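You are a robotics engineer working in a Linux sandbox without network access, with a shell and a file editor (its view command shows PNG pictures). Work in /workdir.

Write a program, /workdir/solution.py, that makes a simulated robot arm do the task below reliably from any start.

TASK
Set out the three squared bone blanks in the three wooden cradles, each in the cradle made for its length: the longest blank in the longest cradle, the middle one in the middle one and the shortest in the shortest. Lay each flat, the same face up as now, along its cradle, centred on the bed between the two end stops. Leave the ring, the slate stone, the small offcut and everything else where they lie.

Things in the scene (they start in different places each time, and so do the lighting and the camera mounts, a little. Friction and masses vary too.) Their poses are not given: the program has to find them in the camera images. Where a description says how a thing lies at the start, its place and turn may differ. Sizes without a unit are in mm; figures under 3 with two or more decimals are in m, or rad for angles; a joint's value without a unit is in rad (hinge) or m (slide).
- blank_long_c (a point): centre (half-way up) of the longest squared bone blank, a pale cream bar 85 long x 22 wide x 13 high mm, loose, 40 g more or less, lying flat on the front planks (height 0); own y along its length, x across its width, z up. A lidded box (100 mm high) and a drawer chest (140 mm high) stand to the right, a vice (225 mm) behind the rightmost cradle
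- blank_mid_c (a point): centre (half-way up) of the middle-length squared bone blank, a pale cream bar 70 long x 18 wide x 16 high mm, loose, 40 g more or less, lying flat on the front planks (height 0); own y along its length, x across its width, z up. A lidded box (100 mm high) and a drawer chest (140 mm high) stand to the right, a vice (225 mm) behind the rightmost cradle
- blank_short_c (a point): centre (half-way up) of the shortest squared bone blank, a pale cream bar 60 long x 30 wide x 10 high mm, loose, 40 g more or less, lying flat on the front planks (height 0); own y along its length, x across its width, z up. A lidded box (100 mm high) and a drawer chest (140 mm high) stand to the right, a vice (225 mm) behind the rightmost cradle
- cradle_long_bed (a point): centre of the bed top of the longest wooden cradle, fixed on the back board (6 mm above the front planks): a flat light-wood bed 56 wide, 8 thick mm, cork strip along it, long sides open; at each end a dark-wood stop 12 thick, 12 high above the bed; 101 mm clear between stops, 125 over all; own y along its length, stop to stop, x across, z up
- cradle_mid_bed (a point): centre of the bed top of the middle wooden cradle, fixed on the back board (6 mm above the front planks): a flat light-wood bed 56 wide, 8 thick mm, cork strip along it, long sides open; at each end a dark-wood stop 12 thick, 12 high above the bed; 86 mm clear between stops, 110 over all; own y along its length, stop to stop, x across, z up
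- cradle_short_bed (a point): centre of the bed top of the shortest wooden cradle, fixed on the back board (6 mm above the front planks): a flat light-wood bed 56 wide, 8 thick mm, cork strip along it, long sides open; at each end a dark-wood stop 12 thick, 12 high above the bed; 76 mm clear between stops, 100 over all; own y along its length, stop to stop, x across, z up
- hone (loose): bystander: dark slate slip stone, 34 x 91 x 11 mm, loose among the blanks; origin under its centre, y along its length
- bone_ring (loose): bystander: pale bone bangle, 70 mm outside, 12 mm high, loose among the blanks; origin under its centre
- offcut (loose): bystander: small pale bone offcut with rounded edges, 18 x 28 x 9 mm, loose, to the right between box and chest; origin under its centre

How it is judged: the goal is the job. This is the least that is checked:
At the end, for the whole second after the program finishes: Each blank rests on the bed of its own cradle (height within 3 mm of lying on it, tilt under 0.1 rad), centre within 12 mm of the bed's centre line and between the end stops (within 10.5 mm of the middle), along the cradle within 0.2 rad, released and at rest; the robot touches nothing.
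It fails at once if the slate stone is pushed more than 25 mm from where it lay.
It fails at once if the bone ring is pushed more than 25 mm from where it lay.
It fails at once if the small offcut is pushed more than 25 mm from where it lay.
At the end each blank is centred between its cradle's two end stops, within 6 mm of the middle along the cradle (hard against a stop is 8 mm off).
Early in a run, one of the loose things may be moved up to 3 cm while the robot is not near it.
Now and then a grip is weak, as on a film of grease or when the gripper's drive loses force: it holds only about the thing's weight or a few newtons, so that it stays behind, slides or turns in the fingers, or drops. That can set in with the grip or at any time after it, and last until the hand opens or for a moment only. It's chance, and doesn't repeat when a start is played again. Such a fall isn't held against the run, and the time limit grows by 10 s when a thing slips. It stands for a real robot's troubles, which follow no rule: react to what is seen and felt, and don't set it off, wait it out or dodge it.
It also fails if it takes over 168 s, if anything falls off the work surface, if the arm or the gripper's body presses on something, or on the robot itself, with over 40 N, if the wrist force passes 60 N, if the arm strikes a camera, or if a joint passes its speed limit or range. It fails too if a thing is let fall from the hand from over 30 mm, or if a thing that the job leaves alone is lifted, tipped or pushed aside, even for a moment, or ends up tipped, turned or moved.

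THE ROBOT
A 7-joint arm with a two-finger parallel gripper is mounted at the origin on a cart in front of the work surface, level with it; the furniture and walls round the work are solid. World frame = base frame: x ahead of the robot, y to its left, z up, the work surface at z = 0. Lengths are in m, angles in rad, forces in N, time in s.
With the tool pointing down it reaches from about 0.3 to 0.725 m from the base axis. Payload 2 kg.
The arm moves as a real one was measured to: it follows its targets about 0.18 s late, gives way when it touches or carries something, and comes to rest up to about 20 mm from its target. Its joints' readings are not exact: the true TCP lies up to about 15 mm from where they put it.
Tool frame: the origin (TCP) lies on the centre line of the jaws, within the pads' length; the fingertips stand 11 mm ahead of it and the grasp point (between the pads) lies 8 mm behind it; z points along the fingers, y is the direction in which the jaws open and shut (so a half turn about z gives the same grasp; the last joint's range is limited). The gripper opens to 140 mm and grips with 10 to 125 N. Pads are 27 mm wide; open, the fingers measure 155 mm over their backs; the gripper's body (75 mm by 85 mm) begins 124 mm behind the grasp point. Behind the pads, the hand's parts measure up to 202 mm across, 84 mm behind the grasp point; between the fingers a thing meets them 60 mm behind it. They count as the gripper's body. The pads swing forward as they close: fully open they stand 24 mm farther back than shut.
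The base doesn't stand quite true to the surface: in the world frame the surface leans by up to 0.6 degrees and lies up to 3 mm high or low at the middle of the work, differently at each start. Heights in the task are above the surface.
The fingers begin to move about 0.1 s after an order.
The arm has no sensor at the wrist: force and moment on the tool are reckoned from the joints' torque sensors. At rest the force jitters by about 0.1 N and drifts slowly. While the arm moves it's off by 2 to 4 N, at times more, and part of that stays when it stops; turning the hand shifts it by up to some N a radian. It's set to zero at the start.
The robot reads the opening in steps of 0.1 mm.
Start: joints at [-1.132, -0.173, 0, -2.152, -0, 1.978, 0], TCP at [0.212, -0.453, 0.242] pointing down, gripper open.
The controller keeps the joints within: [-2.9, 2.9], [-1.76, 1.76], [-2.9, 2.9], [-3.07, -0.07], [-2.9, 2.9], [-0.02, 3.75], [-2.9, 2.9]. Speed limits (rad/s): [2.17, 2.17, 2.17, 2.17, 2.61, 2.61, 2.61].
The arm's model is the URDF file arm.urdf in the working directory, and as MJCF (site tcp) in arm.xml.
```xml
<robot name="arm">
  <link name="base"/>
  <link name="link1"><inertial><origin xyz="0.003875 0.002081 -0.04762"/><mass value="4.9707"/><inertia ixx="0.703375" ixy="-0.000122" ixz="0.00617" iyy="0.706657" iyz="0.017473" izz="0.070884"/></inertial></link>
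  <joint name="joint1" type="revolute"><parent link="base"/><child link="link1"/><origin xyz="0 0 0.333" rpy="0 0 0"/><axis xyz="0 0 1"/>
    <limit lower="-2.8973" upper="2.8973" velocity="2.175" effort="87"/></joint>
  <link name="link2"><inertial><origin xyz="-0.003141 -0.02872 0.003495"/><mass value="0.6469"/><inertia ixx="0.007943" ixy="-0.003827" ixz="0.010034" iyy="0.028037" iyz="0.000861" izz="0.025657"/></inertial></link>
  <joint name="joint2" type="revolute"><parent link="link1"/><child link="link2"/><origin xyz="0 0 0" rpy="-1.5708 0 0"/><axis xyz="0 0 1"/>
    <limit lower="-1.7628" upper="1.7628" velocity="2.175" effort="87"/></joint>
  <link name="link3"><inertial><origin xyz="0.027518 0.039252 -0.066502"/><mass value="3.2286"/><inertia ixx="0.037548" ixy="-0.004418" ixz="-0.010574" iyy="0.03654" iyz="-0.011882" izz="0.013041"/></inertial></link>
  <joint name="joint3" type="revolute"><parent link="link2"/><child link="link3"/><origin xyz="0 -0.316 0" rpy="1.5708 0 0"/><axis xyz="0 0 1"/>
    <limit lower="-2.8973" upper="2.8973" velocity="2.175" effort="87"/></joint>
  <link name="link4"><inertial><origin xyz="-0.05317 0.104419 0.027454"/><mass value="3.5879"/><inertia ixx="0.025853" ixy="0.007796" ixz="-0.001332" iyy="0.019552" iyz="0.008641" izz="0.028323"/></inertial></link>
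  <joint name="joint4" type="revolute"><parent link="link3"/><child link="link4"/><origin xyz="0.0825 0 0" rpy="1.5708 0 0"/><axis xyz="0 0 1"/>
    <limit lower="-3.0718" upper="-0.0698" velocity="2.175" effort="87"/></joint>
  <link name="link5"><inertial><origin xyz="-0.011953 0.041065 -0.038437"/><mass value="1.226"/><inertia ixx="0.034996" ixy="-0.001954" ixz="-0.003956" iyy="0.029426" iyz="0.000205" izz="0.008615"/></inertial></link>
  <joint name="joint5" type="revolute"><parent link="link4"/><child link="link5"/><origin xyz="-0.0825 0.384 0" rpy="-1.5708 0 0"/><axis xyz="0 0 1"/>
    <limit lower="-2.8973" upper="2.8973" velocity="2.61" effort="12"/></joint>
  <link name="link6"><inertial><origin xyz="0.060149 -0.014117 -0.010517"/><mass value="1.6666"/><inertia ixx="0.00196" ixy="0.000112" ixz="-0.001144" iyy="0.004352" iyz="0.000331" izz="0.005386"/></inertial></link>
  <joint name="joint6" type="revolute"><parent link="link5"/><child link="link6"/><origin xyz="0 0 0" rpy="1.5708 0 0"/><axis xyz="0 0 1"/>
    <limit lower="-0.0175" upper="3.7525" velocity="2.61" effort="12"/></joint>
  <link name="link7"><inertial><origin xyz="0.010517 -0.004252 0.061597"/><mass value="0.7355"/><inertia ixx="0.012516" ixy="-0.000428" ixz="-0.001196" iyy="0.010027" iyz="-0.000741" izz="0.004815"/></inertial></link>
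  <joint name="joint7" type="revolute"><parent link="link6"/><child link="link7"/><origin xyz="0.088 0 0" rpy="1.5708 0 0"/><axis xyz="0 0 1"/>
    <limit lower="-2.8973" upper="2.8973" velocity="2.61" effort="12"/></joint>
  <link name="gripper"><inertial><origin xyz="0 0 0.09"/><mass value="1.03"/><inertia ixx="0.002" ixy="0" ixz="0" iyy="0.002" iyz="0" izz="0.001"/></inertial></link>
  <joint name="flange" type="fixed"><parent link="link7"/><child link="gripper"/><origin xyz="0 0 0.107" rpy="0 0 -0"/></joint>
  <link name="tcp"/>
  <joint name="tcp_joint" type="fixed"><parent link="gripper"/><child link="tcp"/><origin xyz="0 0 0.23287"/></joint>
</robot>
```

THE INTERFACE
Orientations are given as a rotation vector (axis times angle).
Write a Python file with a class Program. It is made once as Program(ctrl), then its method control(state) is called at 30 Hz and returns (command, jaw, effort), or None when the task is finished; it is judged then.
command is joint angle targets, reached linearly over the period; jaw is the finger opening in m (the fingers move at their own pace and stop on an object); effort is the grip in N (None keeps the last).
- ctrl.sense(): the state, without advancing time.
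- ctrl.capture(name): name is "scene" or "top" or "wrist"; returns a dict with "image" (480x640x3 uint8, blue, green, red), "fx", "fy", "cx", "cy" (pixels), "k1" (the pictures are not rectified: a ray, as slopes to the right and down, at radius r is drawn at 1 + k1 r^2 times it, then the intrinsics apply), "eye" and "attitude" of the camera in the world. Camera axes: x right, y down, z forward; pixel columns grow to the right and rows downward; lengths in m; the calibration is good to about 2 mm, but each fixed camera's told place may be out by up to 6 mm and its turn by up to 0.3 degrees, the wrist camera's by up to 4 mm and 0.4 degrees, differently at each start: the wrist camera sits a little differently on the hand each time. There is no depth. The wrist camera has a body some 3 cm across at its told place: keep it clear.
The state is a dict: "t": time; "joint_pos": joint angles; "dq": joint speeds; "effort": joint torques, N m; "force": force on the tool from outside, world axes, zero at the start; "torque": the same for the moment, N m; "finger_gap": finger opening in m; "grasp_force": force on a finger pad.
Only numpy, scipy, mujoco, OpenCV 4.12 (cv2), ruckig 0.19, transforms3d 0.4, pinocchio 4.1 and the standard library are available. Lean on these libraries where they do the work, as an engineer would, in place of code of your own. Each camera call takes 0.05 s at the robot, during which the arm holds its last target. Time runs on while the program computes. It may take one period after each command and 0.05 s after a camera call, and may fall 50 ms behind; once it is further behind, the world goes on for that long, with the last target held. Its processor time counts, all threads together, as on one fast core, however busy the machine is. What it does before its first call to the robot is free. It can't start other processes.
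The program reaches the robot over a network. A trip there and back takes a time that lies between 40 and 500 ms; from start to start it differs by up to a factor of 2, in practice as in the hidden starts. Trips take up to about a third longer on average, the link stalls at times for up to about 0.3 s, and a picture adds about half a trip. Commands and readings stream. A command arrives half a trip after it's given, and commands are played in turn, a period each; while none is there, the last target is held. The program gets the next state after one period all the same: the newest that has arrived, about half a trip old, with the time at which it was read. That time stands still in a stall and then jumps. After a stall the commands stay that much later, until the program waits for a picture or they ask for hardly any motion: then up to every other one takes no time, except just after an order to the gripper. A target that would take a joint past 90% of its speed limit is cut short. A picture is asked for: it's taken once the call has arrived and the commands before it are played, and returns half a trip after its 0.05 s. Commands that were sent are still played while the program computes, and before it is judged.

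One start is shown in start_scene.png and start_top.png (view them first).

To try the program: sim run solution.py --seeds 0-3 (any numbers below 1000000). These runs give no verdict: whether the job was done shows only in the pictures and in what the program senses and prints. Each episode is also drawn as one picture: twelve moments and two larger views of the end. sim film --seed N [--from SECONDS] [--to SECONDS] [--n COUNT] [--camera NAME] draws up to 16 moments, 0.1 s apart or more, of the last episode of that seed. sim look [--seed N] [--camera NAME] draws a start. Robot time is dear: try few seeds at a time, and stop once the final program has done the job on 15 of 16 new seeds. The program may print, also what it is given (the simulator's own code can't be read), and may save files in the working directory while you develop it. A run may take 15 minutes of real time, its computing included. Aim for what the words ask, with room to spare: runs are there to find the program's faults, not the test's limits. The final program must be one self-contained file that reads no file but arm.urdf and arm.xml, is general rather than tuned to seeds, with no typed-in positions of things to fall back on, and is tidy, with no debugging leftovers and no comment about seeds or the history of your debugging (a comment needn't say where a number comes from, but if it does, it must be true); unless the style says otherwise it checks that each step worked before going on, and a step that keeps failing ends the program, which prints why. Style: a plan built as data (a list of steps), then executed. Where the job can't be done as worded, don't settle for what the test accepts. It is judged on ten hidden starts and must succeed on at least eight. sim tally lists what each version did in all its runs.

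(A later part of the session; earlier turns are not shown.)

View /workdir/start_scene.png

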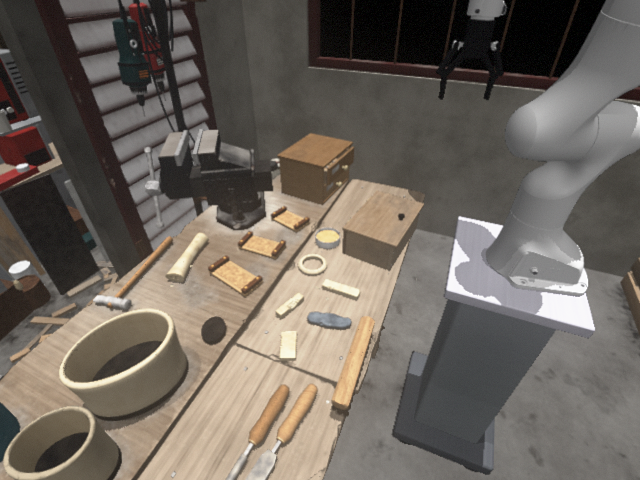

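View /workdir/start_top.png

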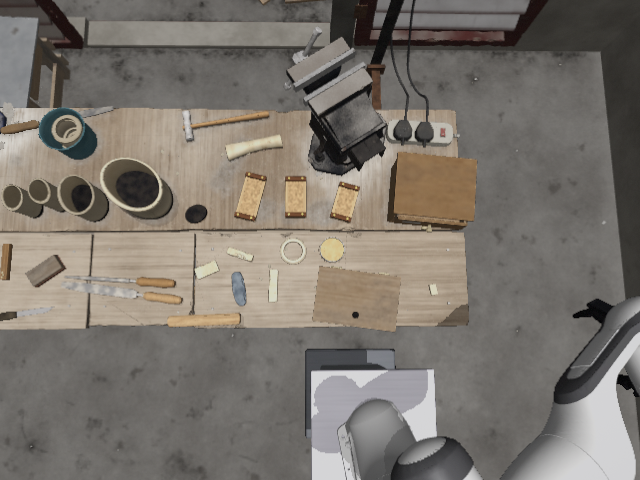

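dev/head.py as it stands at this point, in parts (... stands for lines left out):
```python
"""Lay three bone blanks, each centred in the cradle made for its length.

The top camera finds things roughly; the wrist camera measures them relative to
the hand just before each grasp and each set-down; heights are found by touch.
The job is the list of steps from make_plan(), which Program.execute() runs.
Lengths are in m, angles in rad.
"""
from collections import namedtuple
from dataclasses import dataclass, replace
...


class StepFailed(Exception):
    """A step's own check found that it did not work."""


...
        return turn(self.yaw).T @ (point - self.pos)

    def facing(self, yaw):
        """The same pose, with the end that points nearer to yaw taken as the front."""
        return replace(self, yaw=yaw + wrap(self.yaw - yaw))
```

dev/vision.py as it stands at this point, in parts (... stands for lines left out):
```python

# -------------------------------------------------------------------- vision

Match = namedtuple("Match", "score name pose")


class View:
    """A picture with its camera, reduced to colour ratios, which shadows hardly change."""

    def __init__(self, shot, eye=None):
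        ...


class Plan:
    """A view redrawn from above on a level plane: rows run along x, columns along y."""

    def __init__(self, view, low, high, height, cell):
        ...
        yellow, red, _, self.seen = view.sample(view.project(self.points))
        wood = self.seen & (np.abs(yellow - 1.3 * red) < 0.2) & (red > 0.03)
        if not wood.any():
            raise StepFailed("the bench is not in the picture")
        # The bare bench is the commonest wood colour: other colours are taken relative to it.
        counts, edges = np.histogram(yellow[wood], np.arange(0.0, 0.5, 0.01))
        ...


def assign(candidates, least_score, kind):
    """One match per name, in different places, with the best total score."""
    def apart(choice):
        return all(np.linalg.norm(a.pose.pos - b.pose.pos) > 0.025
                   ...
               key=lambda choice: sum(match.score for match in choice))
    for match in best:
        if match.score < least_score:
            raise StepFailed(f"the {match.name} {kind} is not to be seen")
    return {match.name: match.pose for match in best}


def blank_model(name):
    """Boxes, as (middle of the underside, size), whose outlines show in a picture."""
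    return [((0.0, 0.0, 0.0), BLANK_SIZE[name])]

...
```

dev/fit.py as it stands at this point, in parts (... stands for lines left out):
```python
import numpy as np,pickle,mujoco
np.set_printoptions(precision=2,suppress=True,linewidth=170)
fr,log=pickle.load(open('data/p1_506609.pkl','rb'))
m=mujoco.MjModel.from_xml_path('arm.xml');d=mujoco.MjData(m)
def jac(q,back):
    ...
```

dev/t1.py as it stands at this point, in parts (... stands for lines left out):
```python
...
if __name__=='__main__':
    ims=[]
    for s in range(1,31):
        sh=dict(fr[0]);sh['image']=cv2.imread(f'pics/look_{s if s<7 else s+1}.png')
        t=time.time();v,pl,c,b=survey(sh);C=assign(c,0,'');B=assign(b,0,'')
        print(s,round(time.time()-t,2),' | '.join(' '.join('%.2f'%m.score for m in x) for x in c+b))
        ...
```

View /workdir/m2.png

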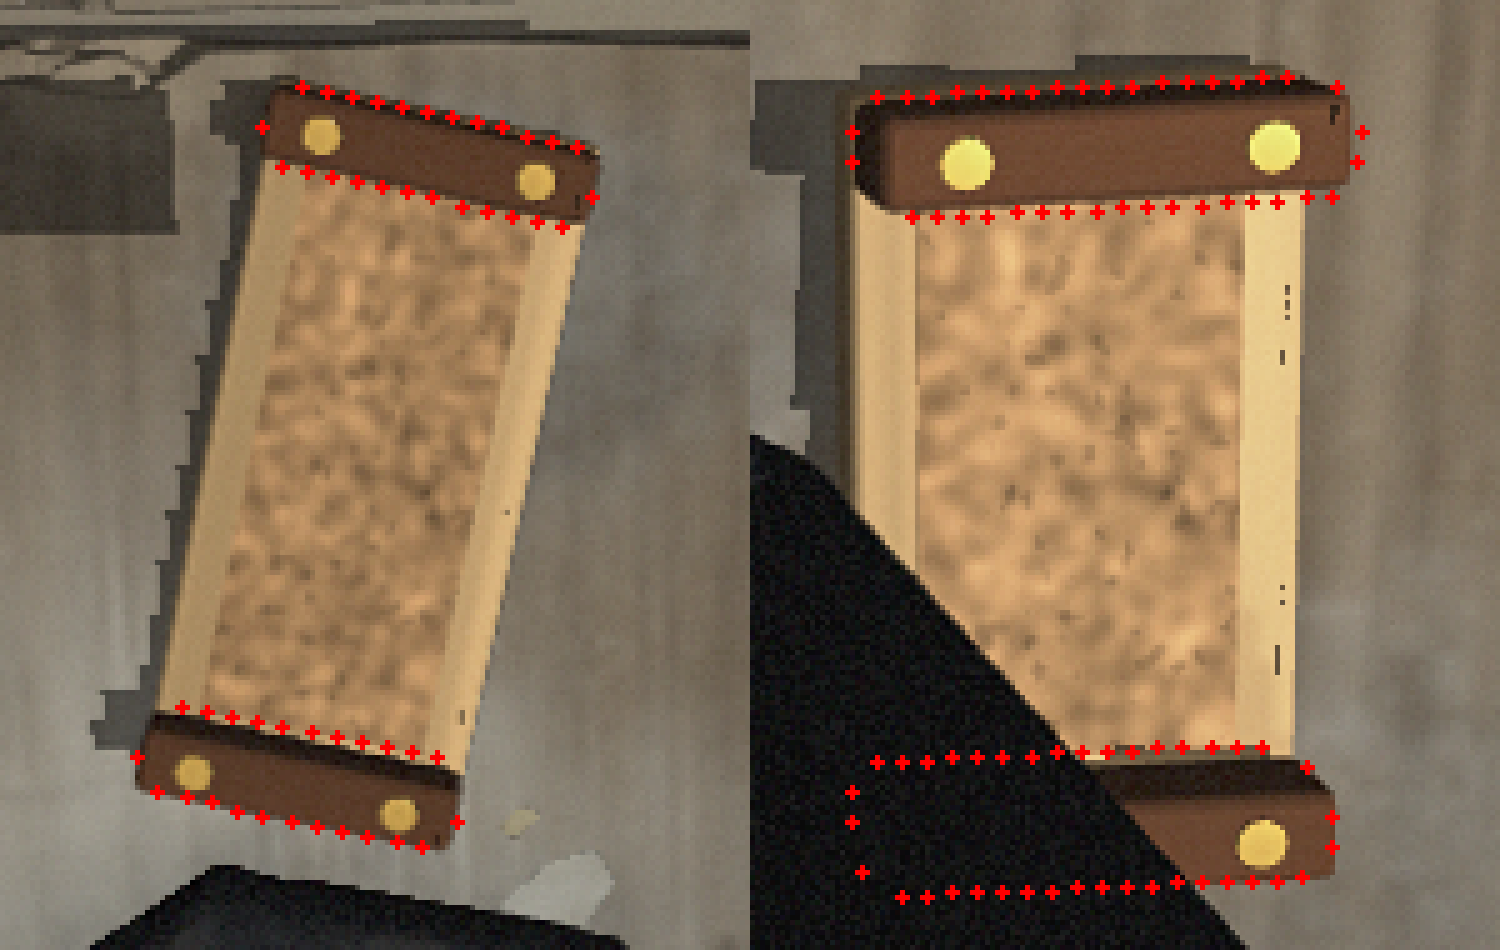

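```bash
cd /workdir; cat > solution.py <<'E'
"""Lay three bone blanks, each centred in the cradle made for its length.

The top camera finds things roughly, the wrist camera measures them relative to
the hand before each grasp and each set-down, and heights are found by touch.
The job is the list of steps from make_plan(), which Program.execute() runs.
Lengths are in m, angles in rad.
"""
import itertools
from collections import Counter, namedtuple
from dataclasses import dataclass, replace

import cv2
import mujoco
import numpy as np
import ruckig
from numpy.lib.stride_tricks import sliding_window_view
from scipy.spatial.transform import Rotation

cv2.setNumThreads(1)

# ---------------------------------------------------------- things and robot

BLANK_SIZE = {"long": (0.085, 0.022, 0.013),        # length, width, height
              "mid": (0.070, 0.018, 0.016),
              "short": (0.060, 0.030, 0.010)}
CRADLE_LENGTH = {"long": 0.125, "mid": 0.110, "short": 0.100}
BED_WIDTH = 0.056
BED_HEIGHT = 0.014          # above the front planks
STOP_SIZE = 0.012           # thickness, and height above the bed

PERIOD = 1 / 30
REACH = (0.28, 0.73)
PAD_WIDTH = 0.027
FINGER_THICKNESS = 0.0075
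FULL_OPENING = 0.140

# A model of the joint servos, matched to the arm's errors at rest: springs in
# joint space and at the flange, against dry friction about an offset (N m).
JOINT_STIFFNESS = np.diag([40.0, 30, 50, 25, 35, 25, 10])
FLANGE_STIFFNESS = np.diag([400.0, 400, 400, 15, 15, 15])
FRICTION = np.array([0.70, 0.90, 0.50, 0.80, 0.20, 0.60, 0.32])
FRICTION_OFFSET = np.array([0.0, -1.20, 0.15, 0.78, 0.0, 0.20, -0.02])

# ------------------------------------------------------------------- choices

GRIP_FORCE = 40.0
OVERVIEW_HEIGHT = 0.27      # TCP, clear of the vice
TRAVEL_HEIGHT = 0.135       # TCP, clear of the box
HOVER_HEIGHT = 0.032        # fingertips above a blank's underside
CARRY_HEIGHT = 0.032        # carried blank's underside above the bed
TIP_CLEARANCE = 0.0015      # fingertips above the surface while gripping
LOOK_OPENING = 0.090
CENTRED = (0.003, 0.005, 0.08)      # accepted error along, across and in heading
MAX_FAILURES = 5            # per blank

Pace = namedtuple("Pace", "speed acceleration")
FAST, STEADY, SLOW = Pace(0.35, 0.9), Pace(0.16, 0.4), Pace(0.04, 0.2)


class StepFailed(Exception):
    """A step's own check found that it did not work."""

    def __init__(self, reason, blank=None):
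        super().__init__(reason)
        self.blank = blank


class Crowded(StepFailed):
    """There is no room for the fingers beside a blank."""


def wrap(angle):
    """An angle between two lines, in -pi/2..pi/2."""
    return (angle + np.pi / 2) % np.pi - np.pi / 2


def turn(yaw):
    cos, sin = np.cos(yaw), np.sin(yaw)
    return np.array([[cos, -sin, 0.0], [sin, cos, 0.0], [0.0, 0.0, 1.0]])


def ramp(values, low, high):
    return np.clip((values - low) / (high - low), 0, 1).astype(np.float32)


def tip_depth(opening):
    """How far the fingertips stand ahead of the TCP; they swing back on an arc as they open."""
    return 0.011 - 0.1 + np.sqrt(0.1 ** 2 - (opening / 2 - 0.005) ** 2)


@dataclass(frozen=True)
class Pose:
    """A point (a blank's underside, a bed's top, the TCP) and a heading about the vertical."""
    pos: np.ndarray
    yaw: float

    def shifted(self, along=0.0, across=0.0, up=0.0):
        return replace(self, pos=self.pos + turn(self.yaw) @ [along, across, up])

    def at_height(self, z):
        return replace(self, pos=np.append(self.pos[:2], z))

    def facing(self, yaw):
        """The same pose, with the end that points nearer to yaw taken as the front."""
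        return replace(self, yaw=yaw + wrap(self.yaw - yaw))

    def relative(self, other):
        """The other pose in this one's frame."""
        return Pose(turn(self.yaw).T @ (other.pos - self.pos), wrap(other.yaw - self.yaw))

    def compose(self, relative):
        return Pose(self.shifted(*relative.pos).pos, self.yaw + relative.yaw)

    def inverse(self):
        return Pose(-turn(self.yaw).T @ self.pos, -self.yaw)


# -------------------------------------------------------------------- vision

Match = namedtuple("Match", "score name pose")
ALL_HEADINGS = np.arange(0, np.pi, np.pi / 30)
EDGE_FILTER = np.array([-1, -1, -1, -1, 0, 1, 1, 1, 1]) / 4


class View:
    """A picture with its camera, reduced to colour ratios, which shadows hardly change."""

    def __init__(self, shot, eye_shift=(0.0, 0.0, 0.0)):
        self.axes = Rotation.from_rotvec(shot["attitude"]).as_matrix()
        self.eye = shot["eye"] + self.axes @ eye_shift
        self.focal = np.array([shot["fx"], shot["fy"]])
        self.centre = np.array([shot["cx"], shot["cy"]])
        self.k1 = shot["k1"]
        self.image = shot["image"]
        smooth = cv2.GaussianBlur(self.image.astype(np.float32), (0, 0), 0.6)
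        blue, green, red = cv2.split(np.log(smooth + 4.0))
        black = (cv2.GaussianBlur(smooth[..., 2], (0, 0), 1.2) < 36).astype(np.float32)
        hand = cv2.dilate(cv2.erode(black, np.ones((9, 9))), np.ones((13, 13)))
        self.layers = cv2.merge([green - blue, red - green, 1 - hand])

    def project(self, points):
        ray = (points - self.eye) @ self.axes
        slope = ray[..., :2] / ray[..., 2:]
        slope = slope * (1 + self.k1 * (slope ** 2).sum(-1, keepdims=True))
        return slope * self.focal + self.centre

    def ray(self, pixel):
        drawn = (pixel - self.centre) / self.focal
        ray = self.axes @ np.append(drawn / (1 + self.k1 * drawn @ drawn), 1.0)
        return ray / np.linalg.norm(ray)

    def sample(self, pixels):
        """Yellowness, redness, and whether the scene shows, at a 2-D array of pixels."""
        layers = cv2.remap(self.layers, pixels.astype(np.float32), None, cv2.INTER_LINEAR)
        return layers[..., 0], layers[..., 1], layers[..., 2] > 0.99


class Map:
    """A view redrawn from above on a level plane: rows run along x, columns along y."""

    def __init__(self, view, centre, half_size, cell):
        self.low, self.cell = centre[:2] - half_size, cell
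        high = centre[:2] + half_size
        x, y = np.mgrid[self.low[0]:high[0]:cell, self.low[1]:high[1]:cell]
        self.points = np.dstack([x, y, np.full_like(x, centre[2])])
        yellow, red, self.seen = view.sample(view.project(self.points))
        wood = self.seen & (red > 0.04)
        if not wood.any():
            raise StepFailed("the bench is not in the picture")
        # Colours are taken relative to the bare bench, which is the greyest of the woods.
        bench = wood & (np.abs(yellow - np.percentile(yellow[wood], 30, method="lower")) < 0.025)
        self.yellow = yellow - np.median(yellow[bench])
        self.red = red - np.median(red[bench])
        cream_or_bleached = np.maximum(self.yellow - 1.3 * self.red, -self.red - 0.01)
        self.bone = ramp(cream_or_bleached, 0.01, 0.045) * (np.abs(self.yellow) < 0.11) * self.seen

    def near(self, point, radius):
        return np.linalg.norm(self.points[..., :2] - point[:2], axis=-1) < radius

    def inside(self, pose, length, width):
        local = np.abs((self.points - pose.pos) @ turn(pose.yaw))
        return (local[..., 0] < length / 2) & (local[..., 1] < width / 2)

    def things(self, without=False):
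        """Mask of whatever is not bare bench, leaving out specks and chips."""
        mask = ((self.bone > 0.6) | (self.seen & (np.abs(self.yellow) > 0.07))) & ~np.array(without)
        mask = cv2.morphologyEx(mask.astype(np.uint8), cv2.MORPH_OPEN, np.ones((3, 3)))
        _, labels, stats, _ = cv2.connectedComponentsWithStats(mask)
        return (mask > 0) & (stats[labels, cv2.CC_STAT_AREA] * self.cell ** 2 > 2e-4)

    def furniture(self):
        """Mask of wooden things broader than a cradle: the box and the chest."""
        mask = (cv2.blur(self.yellow * self.seen, (3, 3)) > 0.045).astype(np.uint8)
        size = int(0.075 / self.cell) | 1
        return cv2.morphologyEx(mask, cv2.MORPH_OPEN, np.ones((size, size))) > 0

    def distance_to(self, mask):
        """A function giving the distance from points to the mask's edge (zero inside)."""
        field = cv2.distanceTransform((~mask).astype(np.uint8), cv2.DIST_L2, 5)
        field = np.clip((field - 0.5) * self.cell, 0.0, 1.0)

        def lookup(points):
            index = np.rint((points[..., :2] - self.low) / self.cell).astype(int)
            index = np.clip(index, 0, np.array(field.shape) - 1)
            return field[index[..., 0], index[..., 1]]
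        return lookup

    def contrast(self, layer, yaw, inner, outers):
        """Per cell: the layer's mean in a rectangle, less its mean in the rims round that."""
        radius = int(max(np.hypot(*outer) for outer in outers) / 2 / self.cell) + 1
        dx, dy = np.mgrid[-radius:radius + 1, -radius:radius + 1] * self.cell
        along = np.abs(dx * np.cos(yaw) + dy * np.sin(yaw))
        across = np.abs(dy * np.cos(yaw) - dx * np.sin(yaw))

        def rectangle(length, width):
            return (ramp(length / 2 - along, -self.cell / 2, self.cell / 2)
                    * ramp(width / 2 - across, -self.cell / 2, self.cell / 2))
        core = rectangle(*inner)
        rims = [rectangle(*outer) - core for outer in outers]
        kernel = core / core.sum() - np.mean([rim / rim.sum() for rim in rims], axis=0)
        return cv2.filter2D(layer, -1, kernel, borderType=cv2.BORDER_CONSTANT)

    def peaks(self, name, scores, allowed, base):
        """The best few well separated matches in a stack of scores, one layer per heading."""
        best, heading = np.where(allowed, np.max(scores, 0), -np.inf), np.argmax(scores, 0)
        found = []
        for _ in range(4):
            index = np.unravel_index(np.argmax(best), best.shape)
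            pose = Pose(self.points[index], ALL_HEADINGS[heading[index]]).at_height(base)
            found.append(Match(best[index], name, pose))
            best[self.near(pose.pos, 0.03)] = -np.inf
        return found

    def match_blank(self, name, allowed, base):
        length, width, _ = BLANK_SIZE[name]
        rims = [(length + 0.016, width)] + 2 * [(length, width + 0.012)]
        scores = [self.contrast(self.bone, yaw, (length, width), rims) for yaw in ALL_HEADINGS]
        return self.peaks(name, scores, allowed, base)

    def match_cradle(self, name, allowed):
        length = CRADLE_LENGTH[name]
        orange = ramp(self.yellow, 0.06, 0.12) * self.seen
        dark_wood = ramp(self.red, 0.15, 0.22) * self.seen
        whole, bed = (length, BED_WIDTH), (length - 2 * STOP_SIZE, BED_WIDTH)
        scores = [(self.contrast(orange, yaw, whole, [np.add(whole, 0.016)])
                   - self.contrast(dark_wood, yaw, bed, [whole])) / 2 for yaw in ALL_HEADINGS]
        return self.peaks(name, scores, allowed, BED_HEIGHT)


def assign(candidates, kind):
    """One match per name, in different places, with the best total score."""
    def apart(choice):
        return all(np.linalg.norm(a.pose.pos - b.pose.pos) > 0.025
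                   for a, b in itertools.combinations(choice, 2))
    best = max(filter(apart, itertools.product(*candidates)),
               key=lambda choice: sum(match.score for match in choice))
    for match in best:
        if match.score < 0.4:
            raise StepFailed(f"the {match.name} {kind} is not to be seen")
    return {match.name: match.pose for match in best}


def blank_model(name):
    """Boxes, as (middle of the underside, size), whose outlines show in a picture."""
    return [((0.0, 0.0, 0.0), BLANK_SIZE[name])]


def cradle_model(name):
    offset = (CRADLE_LENGTH[name] - STOP_SIZE) / 2
    return [((end * offset, 0.0, 0.0), (STOP_SIZE, BED_WIDTH, STOP_SIZE)) for end in (-1, 1)]


def outline(view, model, pose):
    """Points on the boxes' silhouettes, in the thing's frame, and the edges' tangents in the picture."""
    points, tangents = [], []
    for middle, size in model:
        corners = middle + np.array(list(itertools.product((-.5, .5), (-.5, .5), (0, 1)))) * size
        pixels = view.project(pose.pos + corners @ turn(pose.yaw).T)
        hull = cv2.convexHull(pixels.astype(np.float32), returnPoints=False).ravel()
        for a, b in zip(hull, np.roll(hull, -1)):
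            span = np.linalg.norm(pixels[b] - pixels[a])
            shares = np.linspace(0, 1, int(span / 4) + 1)[1:-1, None]
            points.extend(corners[a] + shares * (corners[b] - corners[a]))
            tangents.extend([(pixels[b] - pixels[a]) / span] * len(shares))
    return np.array(points), np.array(tangents)


def find_edges(view, pixels, tangents, reach):
    """Normal, offset (pixels) and weight of the strongest colour step across each outline point."""
    normals = tangents[:, ::-1] * [1, -1]
    offsets = np.arange(-reach - 2, reach + 2.1, 0.5)
    grid = (pixels[:, None, None] + offsets[:, None, None] * normals[:, None, None]
            + np.arange(-2, 3)[:, None] * tangents[:, None, None])
    yellow, red, seen = (layer.reshape(grid.shape[:3])
                         for layer in view.sample(grid.reshape(len(pixels), -1, 2)))
    yellow, red = (sliding_window_view(layer.mean(2), 9, axis=1) @ EDGE_FILTER
                   for layer in (yellow, red))
    clear = sliding_window_view(seen.all(2), 9, axis=1).all(2)
    step = np.hypot(yellow - 1.3 * red, red) * clear
    offsets = offsets[4:-4]
    best = np.argmax(step * np.exp(-0.5 * (offsets / reach) ** 2), axis=1)
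    strength = step[np.arange(len(best)), best]
    return normals, offsets[best], ramp(strength, 0.015, 0.04) * clear[:, len(offsets) // 2]


def fit_outline(view, model, guess, height_doubt):
    """Fit place, height and heading to the colour edges. Gives the share of outline found, and the pose."""
    start = np.append(guess.pos, guess.yaw)
    prior = np.diag(1 / np.array([0.02, 0.02, height_doubt, 0.3]))
    state = start.copy()
    for reach in (8, 8, 5, 4, 3, 3):
        points, tangents = outline(view, model, Pose(state[:3], state[3]))
        pixels, *nudged = (view.project(x[:3] + points @ turn(x[3]).T)
                           for x in [state, *(state + 1e-5 * np.eye(4))])
        normals, offsets, weights = find_edges(view, pixels, tangents, reach)
        slopes = ((nudged - pixels) * normals).sum(-1).T / 1e-5
        trust = weights
        for _ in range(4):
            root = np.sqrt(trust / 4)
            change = np.linalg.lstsq(np.vstack([slopes * root[:, None], prior]),
                                     np.append(offsets * root, prior @ (start - state)))[0]
            misfit = offsets - slopes @ change
            trust = weights / (1 + (misfit / (0.3 * reach)) ** 2)
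        state += change
    return np.mean(weights * (np.abs(misfit) < 1.5)), Pose(state[:3], state[3])


def measure(view, model, guess, what, least_found, height_doubt=0.008, along=(0.0,), across=(0.0,)):
    """The best outline fit from guesses shifted along and across."""
    found, pose = max((fit_outline(view, model, guess.shifted(a, b), height_doubt)
                       for a in along for b in across), key=lambda fit: fit[0])
    if found < least_found:
        raise StepFailed(f"only {found:.0%} of the outline of {what} shows")
    return pose


def fingertip_corner(view, expected, side):
    """Pixel of a fingertip's upper inner corner; side is +1 for the finger on the picture's left."""
    left, top = np.rint(expected).astype(int) - 28
    grey = cv2.cvtColor(view.image[top:top + 70, left:left + 57], cv2.COLOR_BGR2GRAY)
    finger = cv2.threshold(cv2.medianBlur(grey, 3), 0, 1, cv2.THRESH_BINARY_INV | cv2.THRESH_OTSU)[1]
    finger = cv2.morphologyEx(finger, cv2.MORPH_OPEN, np.ones((7, 7)))[:, ::side]
    first = np.argmax(finger.any(1))
    rows = np.arange(min(first + 5, 60), 70)
    column = np.polyval(np.polyfit(rows, 56.5 - np.argmax(finger[rows, ::-1], axis=1), 1), first)
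    return np.array([left + (column if side > 0 else 56 - column), top + first - 0.5])


# ------------------------------------------------------------------ planning

Grasp = namedtuple("Grasp", "along opening clearance")


def plan_grasp(view, name, blank, furniture_distance):
    """Where along the blank, and how far open, the fingers have the most room."""
    length, width, height = BLANK_SIZE[name]
    around = Map(view, blank.shifted(up=height / 2).pos, 0.09, 0.001)
    distance = around.distance_to(around.things(around.inside(blank, length + 0.008, width + 0.008)))
    footprint = np.array(list(itertools.product(np.linspace(-.5, .5, 15), (0, .5, 1), [0])))
    footprint = footprint * [PAD_WIDTH, FINGER_THICKNESS, 0]

    def both_sides(along, half_opening):
        one = footprint + [along, half_opening, 0]
        return blank.pos + np.vstack([one, one * [1, -1, 1]]) @ turn(blank.yaw).T

    def merit(grasp):
        # At the height of the box's lid the linkage stands about 25 mm outside the pads.
        linkage = furniture_distance(both_sides(grasp.along, grasp.opening / 2 + 0.025)).min()
        return min(grasp.clearance, 0.008) + 0.2 * min(linkage, 0.01) - 0.12 * abs(grasp.along)

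    most = length / 2 - PAD_WIDTH / 2 - 0.003
    options = [Grasp(along, width + 2 * gap, min(gap, distance(both_sides(along, width / 2 + gap)).min()))
               for along in np.linspace(-most, most, 21) for gap in np.arange(0.002, 0.0085, 0.0005)]
    return max(options, key=merit)


def bezier(start, via, end, share):
    return (1 - share) ** 2 * start + 2 * share * (1 - share) * via + share ** 2 * end


def plan_route(start, end, furniture_distance, things_distance):
    """Control point of a short curve that keeps off the box and, if it can, over bare bench."""
    shifts = np.array(list(itertools.product(*2 * [np.arange(-0.2, 0.21, 0.02)], [0.0])))
    vias = (start + end) / 2 + shifts
    vias = vias[vias[:, 0] <= max(start[0], end[0])]        # never out towards the vice
    paths = bezier(start, vias[:, None], end, np.linspace(0, 1, 30)[:, None])
    steps = np.linalg.norm(np.diff(paths, axis=1), axis=-1)
    toll = (1 + 40 * ramp(-furniture_distance(paths), -0.085, -0.035)
            + 1.5 * ramp(-things_distance(paths), -0.035, 0.0))
    return vias[np.argmin((steps * toll[:, 1:]).sum(1))]


# -------------------------------------------------------------------- motion

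class Arm:
    """Moves the downward-pointing hand. Motions are generators of commands, one per period."""

    def __init__(self, state):
        self.model = mujoco.MjModel.from_xml_path("arm.xml")
        self.data = mujoco.MjData(self.model)
        self.state = state
        self.joints = np.array(state["joint_pos"])
        self.target = self.hand()
        self.opening = FULL_OPENING
        self.lean = np.zeros(7)         # -1..1: which way each joint is pushed against its friction
        self.trim = np.zeros(7)         # torque added for what the friction model misses
        self.watch = None               # check made every period

    def frame(self, joints):
        self.data.qpos[:] = joints
        mujoco.mj_kinematics(self.model, self.data)
        return self.data.site_xpos[0].copy(), self.data.site_xmat[0].reshape(3, 3).copy()

    def jacobian(self, point):
        """Of a point on the hand, at the joint angles last given to frame()."""
        jacobian = np.zeros((6, 7))
        mujoco.mj_comPos(self.model, self.data)
        mujoco.mj_jac(self.model, self.data, jacobian[:3], jacobian[3:], point, self.model.site_bodyid[0])
        return jacobian

    def stiffness(self):
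        self.frame(self.joints)
        jacobian = self.jacobian(self.data.body("gripper").xpos)
        return JOINT_STIFFNESS + jacobian.T @ FLANGE_STIFFNESS @ jacobian

    def hand(self):
        """The TCP by the joints' readings."""
        pos, axes = self.frame(self.state["joint_pos"])
        return Pose(pos, np.arctan2(axes[1, 0], axes[0, 0]))

    def solve(self, pose):
        """Joint angles for a pose. The redundant third joint is left where it is."""
        joints, free = self.joints.copy(), [0, 1, 3, 4, 5, 6]
        wanted = turn(pose.yaw) @ np.diag([1.0, -1.0, -1.0])
        for _ in range(10):
            pos, axes = self.frame(joints)
            error = np.append(pose.pos - pos, Rotation.from_matrix(wanted @ axes.T).as_rotvec())
            if np.abs(error).max() < 1e-5:
                low, high = self.model.jnt_range.T
                if np.all((joints > low + 0.05) & (joints < high - 0.05)):
                    return joints
                break
            joints[free] += np.linalg.solve(self.jacobian(pos)[:, free], error)
        raise StepFailed("the hand cannot reach there")

    def tick(self):
        torque = FRICTION_OFFSET + FRICTION * self.lean + self.trim
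        yield self.joints + np.linalg.solve(self.stiffness(), torque), self.opening, GRIP_FORCE
        if self.watch:
            self.watch()

    def aim(self, pose):
        joints = self.solve(pose)
        lean = np.clip(self.lean + np.clip((joints - self.joints) / 0.0004, -0.7, 0.7), -1, 1)
        self.trim *= 1 - np.abs(lean - self.lean)
        self.joints, self.lean, self.target = joints, lean, pose

    def glide(self, goal, pace, via=None, force_limit=18.0):
        """Move in a line, or a curve pulled towards via. Gives up if the hand meets something."""
        start, rest_force = self.target, np.array(self.state["force"])
        via = (start.pos + goal.pos) / 2 if via is None else via
        length = max(2 * np.linalg.norm(via - start.pos), 2 * np.linalg.norm(goal.pos - via),
                     0.18 * abs(goal.yaw - start.yaw), 1e-4)
        request, profile = ruckig.InputParameter(1), ruckig.Trajectory(1)
        request.target_position = [length]
        request.max_velocity, request.max_acceleration = [pace.speed], [pace.acceleration]
        request.max_jerk = [6 * pace.acceleration]
        ruckig.Ruckig(1).calculate(request, profile)
        for time in np.arange(PERIOD, profile.duration + PERIOD, PERIOD):
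            share = profile.at_time(min(time, profile.duration))[0][0] / length
            self.aim(Pose(bezier(start.pos, via, goal.pos, share),
                          start.yaw + share * (goal.yaw - start.yaw)))
            yield from self.tick()
            if np.linalg.norm(self.state["force"] - rest_force) > force_limit:
                self.relax()
                raise StepFailed("the hand ran into something")

    def wait_still(self, least=0.5, most=2.5):
        """Wait until the readings, which arrive late, show the arm and fingers at rest."""
        begin = self.state["t"]
        since, mark = begin, None
        while self.state["t"] < begin + most:
            yield from self.tick()
            now = np.append(self.state["joint_pos"], self.state["finger_gap"])
            if mark is None or np.abs(now - mark).max() > 0.0005:
                since, mark = self.state["t"], now
            elif self.state["t"] > max(begin + least, since + 0.13):
                return

    def settle(self, tolerance):
        """Come to rest, pushing joints that friction holds short until the hand is within tolerance."""
        yield from self.wait_still()
        for _ in range(4):
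            miss = self.target.relative(self.hand())
            if max(np.abs(miss.pos).max(), 0.1 * abs(miss.yaw)) < tolerance:
                return
            error = self.joints - self.state["joint_pos"]
            way = np.where(np.abs(error) > 0.0006, np.sign(error), 0.0)
            pushing = way * self.lean > 0.9
            self.trim = np.where(pushing, self.trim + 0.8 * self.stiffness() @ error, 0.0)
            self.trim = np.clip(self.trim, -FRICTION, FRICTION)
            self.lean = way
            yield from self.wait_still(0.6)

    def go(self, goal, pace, tolerance=np.inf, via=None):
        yield from self.glide(goal, pace, via)
        yield from self.settle(tolerance)

    def relax(self):
        """Stop pushing, and stay where the hand is."""
        self.joints = np.array(self.state["joint_pos"])
        self.target = self.hand()
        self.lean, self.trim = np.zeros(7), np.zeros(7)

    def touch_down(self, above, expected):
        """Lower the hand until something holds it up; gives the TCP's height there."""
        for depth in (0.006, 0.012, 0.018, 0.024):
            yield from self.go(above.at_height(expected - depth), SLOW)
            height = self.hand().pos[2]
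            if height - self.target.pos[2] > 0.0035:
                return height
        raise StepFailed("the hand met no surface")

    def move_fingers(self, opening):
        self.opening = opening
        yield from self.wait_still(0.7)


# ------------------------------------------------------------------ the plan

Step = namedtuple("Step", "action blank")


def steps_for(blank):
    return [Step(action, blank) for action in
            ("find", "straddle", "grip", "lift", "carry", "set_down", "release", "inspect")]


def make_plan():
    plan = [Step(action, None) for action in ("calibrate", "survey", "measure_cradles")]
    for blank in BLANK_SIZE:
        plan += steps_for(blank)
    return plan + [Step("confirm", None)]


class Program:
    def __init__(self, ctrl):
        self.ctrl = ctrl
        self.arm = Arm(ctrl.sense())
        self.home = self.arm.target
        self.eye_shift = np.zeros(3)        # wrist camera's true place less the told one, camera axes
        self.blanks, self.cradles = {}, {}  # latest poses
        self.strayed = set()                # blanks whose place is in doubt
        self.furniture_distance = self.things_distance = None
        self.grasp = None
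        self.held = None                    # pose of the gripped blank in the hand's frame
        self.commands = self.execute(make_plan())

    def control(self, state):
        self.arm.state = state
        return next(self.commands, None)

    def say(self, text):
        print(f"{self.arm.state['t']:6.1f} s  {text}")

    def execute(self, plan):
        """Run the steps in turn. After a failure, back off and take that blank's steps from the top."""
        failures = Counter()
        while plan:
            step = plan[0]
            try:
                yield from getattr(self, step.action)(*filter(None, [step.blank]))
                plan = plan[1:]
            except StepFailed as failure:
                blank = failure.blank or step.blank
                failures[blank] += 1
                self.say(f"{step.action} {blank or ''} failed: {failure}")
                try:
                    yield from self.back_off(blank)
                except StepFailed as trouble:
                    self.say(f"stopping: cannot back off, {trouble}")
                    return
                if failures[blank] >= MAX_FAILURES:
                    self.say(f"stopping after {MAX_FAILURES} failures, the last: {failure}")
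                    return
                if blank:
                    rest = [other for other in plan if other.blank != blank]
                    place = len(rest) - 1 if isinstance(failure, Crowded) else 0
                    plan = rest[:place] + steps_for(blank) + rest[place:]
        self.say("done: each blank lies centred in its cradle")

    # ---- helpers

    def look(self, camera="wrist"):
        shot = self.ctrl.capture(camera)
        self.arm.state = self.ctrl.sense()
        return View(shot, self.eye_shift) if camera == "wrist" else View(shot)

    def holding(self, name):
        return abs(self.arm.state["finger_gap"] - BLANK_SIZE[name][1]) < 0.004

    def watch_grip(self, name):
        self.blanks[name] = self.arm.hand().compose(self.held).at_height(self.blanks[name].pos[2])
        if not self.holding(name):
            raise StepFailed("it slipped out of the fingers")

    def travel(self, goal, opening):
        """Go to a pose above the box's height, rising first."""
        arm = self.arm
        if arm.target.pos[2] < TRAVEL_HEIGHT - 0.01:
            yield from arm.glide(arm.target.at_height(TRAVEL_HEIGHT), FAST)
        arm.opening = opening
        yield from arm.go(goal, FAST)

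    def back_off(self, name):
        """Put down whatever is still held, and lift the hand clear."""
        arm = self.arm
        arm.watch = None
        yield from arm.wait_still()
        if self.held is not None:
            if self.holding(name):
                yield from arm.touch_down(arm.target, self.cradles[name].pos[2] - self.held.pos[2] - 0.01)
                yield from self.release(name)
            self.held = None
            self.strayed.add(name)
        yield from arm.glide(arm.target.at_height(max(arm.target.pos[2], TRAVEL_HEIGHT)), STEADY)

    def overview(self):
        """A wrist picture of all three cradles."""
        places = np.array([cradle.pos for cradle in self.cradles.values()])
        middle = (places.min(0) + places.max(0)) / 2
        yield from self.travel(Pose(middle, 0.0).at_height(OVERVIEW_HEIGHT), FULL_OPENING)
        return self.look(), middle

    def search(self, view, name, centre, radius, cell):
        """Rough pose of a blank within radius of a point, passing over the other blanks."""
        around = Map(view, centre + [0, 0, 0.008], radius + 0.06, cell)
        match = around.match_blank(name, around.near(centre, radius), centre[2])
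        others = [pose for other, pose in self.blanks.items() if other != name]
        match = [m for m in match
                 if all(np.linalg.norm(m.pose.pos[:2] - pose.pos[:2]) > 0.012 for pose in others)]
        return match[0].pose if match and match[0].score > 0.5 else None

    def recover_place(self, name):
        """Look for a strayed blank from high above where it was, then with the top camera."""
        last = self.blanks[name].at_height(0.0)
        yield from self.travel(Pose(last.pos, 0.0).at_height(OVERVIEW_HEIGHT), FULL_OPENING)
        found = self.search(self.look(), name, last.pos, 0.13, 0.002)
        if found is None:
            yield from self.travel(self.home, FULL_OPENING)
            found = self.search(self.look("top"), name, last.pos, 0.3, 0.0025)
            if found is None:
                raise StepFailed("it is nowhere to be seen")
            yield from self.travel(Pose(found.pos, 0.0).at_height(OVERVIEW_HEIGHT), FULL_OPENING)
        self.blanks[name] = found
        self.strayed.discard(name)

    def sight_cradle(self, name):
        """Measure the held blank's near end and the near stop; gives the hand pose that centres it."""
        view, hand = self.look(), self.arm.hand()
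        blank = measure(view, blank_model(name), hand.compose(self.held), "the held blank", 0.2,
                        0.0003, along=np.arange(-0.012, 0.013, 0.004))
        self.held = hand.relative(blank)
        self.cradles[name] = measure(view, cradle_model(name)[:1], self.cradles[name], "the stop", 0.45,
                                     0.001, along=(-0.008, -0.004, 0, 0.004, 0.008), across=(-0.004, 0, 0.004))
        return self.cradles[name].compose(self.held.inverse())

    def check_seated(self, view, name, margin):
        """Fail unless the blank lies centred in its cradle, to margin times the accepted error."""
        shifts = (-0.006, 0.0, 0.006)
        cradle = measure(view, cradle_model(name), self.cradles[name], "the cradle", 0.3,
                         along=shifts, across=shifts)
        self.strayed.add(name)
        blank = measure(view, blank_model(name), cradle, "the blank on its bed", 0.5, 0.0003,
                        along=shifts, across=shifts)
        self.strayed.discard(name)
        self.blanks[name] = blank
        off = cradle.relative(blank)
        report = (f"{off.pos[0] * 1e3:+.1f} mm along, {off.pos[1] * 1e3:+.1f} mm across, "
                  f"{off.yaw:+.3f} rad from centred")
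        if np.any(np.abs([*off.pos[:2], off.yaw]) > margin * np.array(CENTRED)):
            raise StepFailed(f"it lies {report}")
        self.say(f"{name} blank lies {report}")

    # ---- steps

    def calibrate(self):
        """Find the wrist camera's true place on the hand from where it sees the open fingertips."""
        yield from self.arm.tick()
        view = View(self.ctrl.capture("wrist"))
        pos, axes = self.arm.frame(self.arm.state["joint_pos"])
        gap = self.arm.state["finger_gap"]
        rows, sums = [], []
        for side in (1, -1):
            corner = pos + axes @ [-PAD_WIDTH / 2, side * gap / 2, tip_depth(gap)]
            ray = view.ray(fingertip_corner(view, view.project(corner), side))
            rows.append(np.eye(3) - np.outer(ray, ray))
            sums.append(rows[-1] @ (corner - view.eye))
        shift = np.linalg.lstsq(np.vstack(rows), np.hstack(sums))[0]
        if np.abs(shift).max() > 0.009:
            raise StepFailed("the fingertips are not where the wrist camera should see them")
        self.eye_shift = view.axes.T @ shift

    def survey(self):
        """Find cradles, blanks and obstacles with the top camera."""
        yield from self.arm.tick()
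        bench = Map(self.look("top"), np.array([np.mean(REACH), 0.0, 0.018]), np.array([0.29, 0.62]), 0.003)
        in_reach = bench.near(np.zeros(3), REACH[1]) & ~bench.near(np.zeros(3), REACH[0])
        self.cradles = assign([bench.match_cradle(name, in_reach) for name in BLANK_SIZE], "cradle")
        self.cradles = {name: pose.facing(0.0) for name, pose in self.cradles.items()}
        in_front = bench.points[..., 0] < min(pose.pos[0] for pose in self.cradles.values()) - 0.04
        self.blanks = assign([bench.match_blank(name, in_reach & in_front, 0.0) for name in BLANK_SIZE], "blank")
        self.furniture_distance = bench.distance_to(bench.furniture())
        self.things_distance = bench.distance_to(bench.things())

    def measure_cradles(self):
        """Tell the cradles apart and place them with the wrist camera's finer view."""
        view, middle = yield from self.overview()
        board = Map(view, middle + [0, 0, 0.006], np.array([0.15, 0.26]), 0.002)
        allowed = np.any([board.near(pose.pos, 0.04) for pose in self.cradles.values()], axis=0)
        rough = assign([board.match_cradle(name, allowed) for name in BLANK_SIZE], "cradle")
        self.cradles = {name: measure(view, cradle_model(name), pose.facing(0.0), f"the {name} cradle", 0.35)
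                        for name, pose in rough.items()}

    def find(self, name):
        """Look at the blank from above, and choose the grasp."""
        if name in self.strayed:
            yield from self.recover_place(name)
        rough = self.blanks[name]
        heading = np.arctan2(rough.pos[1], rough.pos[0]) / 2
        yield from self.travel(rough.facing(heading).at_height(TRAVEL_HEIGHT), LOOK_OPENING)
        view = self.look()
        self.strayed.add(name)
        rough = self.search(view, name, rough.pos, 0.06, 0.0015)
        if rough is None:
            raise StepFailed("it is not where it was")
        blank = measure(view, blank_model(name), rough, "the blank", 0.55, 0.012)
        self.strayed.discard(name)
        self.blanks[name] = blank = blank.facing(self.arm.target.yaw)
        self.grasp = plan_grasp(view, name, blank, self.furniture_distance)
        if self.grasp.clearance < 0.001:
            raise Crowded("there is no room for the fingers")

    def straddle(self, name):
        """Line the fingers up on the blank and lower them to the surface on either side."""
        arm = self.arm
        arm.opening = self.grasp.opening
        depth = tip_depth(arm.opening)
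        tolerance = np.clip(self.grasp.clearance / 3, 0.0006, 0.002)
        hover = self.blanks[name].shifted(self.grasp.along, up=HOVER_HEIGHT + depth)
        yield from arm.glide(hover.at_height(arm.target.pos[2]), FAST)
        yield from arm.go(hover, STEADY)
        blank = measure(self.look(), blank_model(name), self.blanks[name], "the blank", 0.3, 0.002,
                        along=(-0.004, 0.0, 0.004), across=(-0.003, 0.0, 0.003))
        self.blanks[name] = blank
        above = blank.shifted(self.grasp.along, up=BLANK_SIZE[name][2] + 0.008 + depth)
        yield from arm.go(above, SLOW, tolerance)
        surface = (yield from arm.touch_down(above, blank.pos[2] + depth)) - depth
        if surface > blank.pos[2] + 0.75 * BLANK_SIZE[name][2]:
            raise StepFailed("a finger came down on top of something")
        self.blanks[name] = blank.at_height(surface)

    def grip(self, name):
        arm, blank, width = self.arm, self.blanks[name], BLANK_SIZE[name][1]
        yield from arm.go(arm.target.at_height(blank.pos[2] + tip_depth(width) + TIP_CLEARANCE), SLOW, 0.0015)
        yield from arm.move_fingers(0.0)
        gap, force = arm.state["finger_gap"], arm.state["grasp_force"]
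        if not self.holding(name) or force < 0.3 * GRIP_FORCE:
            yield from arm.move_fingers(self.grasp.opening)
            raise StepFailed(f"the fingers closed to {gap * 1e3:.1f} mm with {force:.0f} N")
        self.held = Pose(arm.hand().relative(blank).pos * [1, 0, 1], 0.0)
        arm.watch = lambda: self.watch_grip(name)

    def lift(self, name):
        height = self.cradles[name].pos[2] + CARRY_HEIGHT - self.held.pos[2]
        yield from self.arm.glide(self.arm.target.at_height(height), Pace(0.07, 0.25))
        yield from self.arm.wait_still(0.3)

    def carry(self, name):
        arm = self.arm
        goal = self.cradles[name].shifted(up=CARRY_HEIGHT).compose(self.held.inverse())
        via = plan_route(arm.target.pos, goal.pos, self.furniture_distance, self.things_distance)
        yield from arm.go(goal, STEADY, via=via)

    def set_down(self, name):
        """Lower the blank on to the bed, and see that it is centred while still holding it."""
        arm = self.arm
        goal, lift = self.sight_cradle(name), STOP_SIZE + 0.006
        for _ in range(3):
            yield from arm.go(goal.shifted(up=lift), SLOW, 0.002)
            height = yield from arm.touch_down(goal, goal.pos[2])
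            if height < goal.pos[2] + 0.008:
                self.cradles[name] = self.cradles[name].at_height(height + self.held.pos[2])
            goal = self.sight_cradle(name)
            miss = goal.relative(arm.hand())
            if np.all(np.abs([*miss.pos[:2], miss.yaw]) < 0.6 * np.array(CENTRED)):
                return
            lift = max(height - goal.pos[2], 0.0) + 0.006
            yield from arm.glide(arm.target.at_height(goal.pos[2] + lift), SLOW)
        raise StepFailed("it will not come down centred")

    def release(self, name):
        arm = self.arm
        arm.watch, self.held = None, None
        arm.relax()
        yield from arm.wait_still(0.2)
        yield from arm.move_fingers(BLANK_SIZE[name][1] + 0.016)
        if self.holding(name):
            raise StepFailed("the fingers did not open")
        yield from arm.glide(arm.target.shifted(up=0.04), STEADY)

    def inspect(self, name):
        yield from self.travel(self.arm.target.at_height(TRAVEL_HEIGHT), LOOK_OPENING)
        self.check_seated(self.look(), name, 1.0)

    def confirm(self):
        """See that no blank has been disturbed since it was laid."""
        view, _ = yield from self.overview()
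        for name in BLANK_SIZE:
            try:
                self.check_seated(view, name, 1.5)
            except StepFailed as failure:
                raise StepFailed(str(failure), name) from failure
E
cat > dev/dbg.py <<'E'
import pickle,time as _t
exec(open('/workdir/solution.py').read())
np.set_printoptions(precision=1,suppress=True,linewidth=150)
_P=Program;_m=measure;FITS=[];FR=[]
def measure(view,model,guess,what,least,*a,**k):
    r=_m(view,model,guess,what,0,*a,**k);f,_=fit_outline(view,model,r,1e-4)
    print('        fit',what,'%.2f'%f,'d',guess.relative(r).pos*1e3,'%.3f'%guess.relative(r).yaw,'z %.1f'%(r.pos[2]*1e3));FITS.append((len(FR)-1,model,r.pos,r.yaw,view.eye))
    return _m(view,model,guess,what,least,*a,**k) if f<least+.05 else r
class Ctl:
    def __init__(s,c):s.c=c
    def sense(s):return s.c.sense()
    def capture(s,n):
        f=s.c.capture(n);f['name']=n;f['st']=s.c.sense();FR.append(f);return f
_td=Arm.touch_down;_se=Arm.settle;_pg=plan_grasp
def td(s,a,e):
    f=s.state['force'];h=yield from _td(s,a,e);print('        touch %.1f vs expected; miss'%((h-e)*1e3),s.target.relative(s.hand()).pos*1e3,'F',s.state['force']-f);return h
def se(s,tol):
    t=s.state['t'];yield from _se(s,tol);m=s.target.relative(s.hand());print('        settle %.1f tol %.1f'%(s.state['t']-t,tol*1e3),m.pos*1e3,'%.3f'%m.yaw)
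def plan_grasp(*a):
    g=_pg(*a);print('        grasp',np.array(g)*1e3);return g
Arm.touch_down=td;Arm.settle=se
class Program(_P):
    def __init__(s,c):
        super().__init__(Ctl(c));s.log=[]
        for n in "calibrate survey measure_cradles find straddle grip lift carry set_down release inspect confirm".split():
            def w(*a,n=n,f=getattr(s,n)):
                s.say(f'> {n} {a} gap {s.arm.state["finger_gap"]*1e3:.1f} F {s.arm.state["grasp_force"]:.0f}');return f(*a)
            setattr(s,n,w)
    def control(s,st):
        try:r=super().control(st)
        except Exception:
            import traceback;print(traceback.format_exc());r=None
        s.log.append((st,r,s.arm.target.pos,s.arm.hand().pos))
        if r is None:
            k=int(abs(FR[1]['eye']).sum()*1e5);print('eye shift',s.eye_shift*1e3,'file',k)
            pickle.dump((FR,FITS,s.log),open(f'/workdir/data/r_{k}.pkl','wb'))
        return r
E
cat > dev/t3.py <<'E'
import pickle,time,sys
exec(open('solution.py').read())
fr,log=pickle.load(open('data/p1_506609.pkl','rb'))
class C:
    def sense(s):return fr[2]['st']
    def capture(s,n):return s.top if n=='top' else fr[2]
c=C();ims=[]
for s in range(1,31):
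    c.top=dict(fr[0]);c.top['image']=cv2.imread(f'pics/look_{s if s<7 else s+1}.png')
    p=Program(c);list(p.calibrate());t=time.time();list(p.survey());t=time.time()-t
    v=View(c.top);im=c.top['image'].copy()
    g=np.dstack([*np.mgrid[.22:.8:.006,-.3:.6:.006],np.full((97,150),.018)])
    for q in v.project(g[p.furniture_distance(g)<=0]).astype(int): cv2.circle(im,tuple(q),0,(255,0,255))
    for n,col in zip(BLANK_SIZE,[(0,0,255),(0,160,0),(255,0,0)]):
        a,b=p.blanks[n].at_height(.02).pos,p.cradles[n].pos
        path=bezier(a,plan_route(a,b,p.furniture_distance,p.things_distance),b,np.linspace(0,1,30)[:,None])
        cv2.polylines(im,[v.project(path).astype(np.int32)],False,col)
    print(s,round(t,2),[int(p.furniture_distance(p.blanks[n].pos)*1e3) for n in BLANK_SIZE],end='; ')
    ims.append(im[140:340,160:420])
print(p.eye_shift)
cv2.imwrite('m.png',np.vstack([np.hstack(ims[i:i+6]) for i in range(0,30,6)]))
E
python dev/t3.py
```

View /workdir/m.png

```text
1 1.17 [172, 106, 72]; 2 1.15 [255, 122, 196]; 3 1.19 [351, 265, 82]; 4 1.17 [319, 94, 209]; 5 1.23 [202, 87, 88]; 6 1.18 [136, 390, 51]; 7 1.17 [336, 271, 253]; 8 1.13 [557, 447, 416]; 9 1.12 [90, 136, 196]; 10 1.17 [84, 247, 118]; 11 1.19 [197, 247, 102]; 12 1.16 [301, 225, 97]; 13 1.18 [85, 163, 257]; 14 1.16 [215, 120, 301]; 15 1.18 [198, 85, 376]; 16 1.16 [127, 204, 280]; 17 1.17 [461, 422, 270]; 18 1.14 [238, 97, 54]; 19 1.19 [105, 247, 299]; 20 1.18 [165, 229, 100]; 21 1.03 [303, 82, 158]; 22 1.21 [78, 282, 186]; 23 1.22 [95, 180, 254]; 24 1.22 [51, 54, 148]; 25 1.21 [83, 271, 127]; 26 1.2 [288, 141, 136]; 27 1.21 [174, 247, 287]; 28 1.22 [95, 430, 52]; 29 1.21 [146, 94, 345]; 30 1.17 [105, 344, 220]; [-0.0010572  -0.00274639 -0.00101819]
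```

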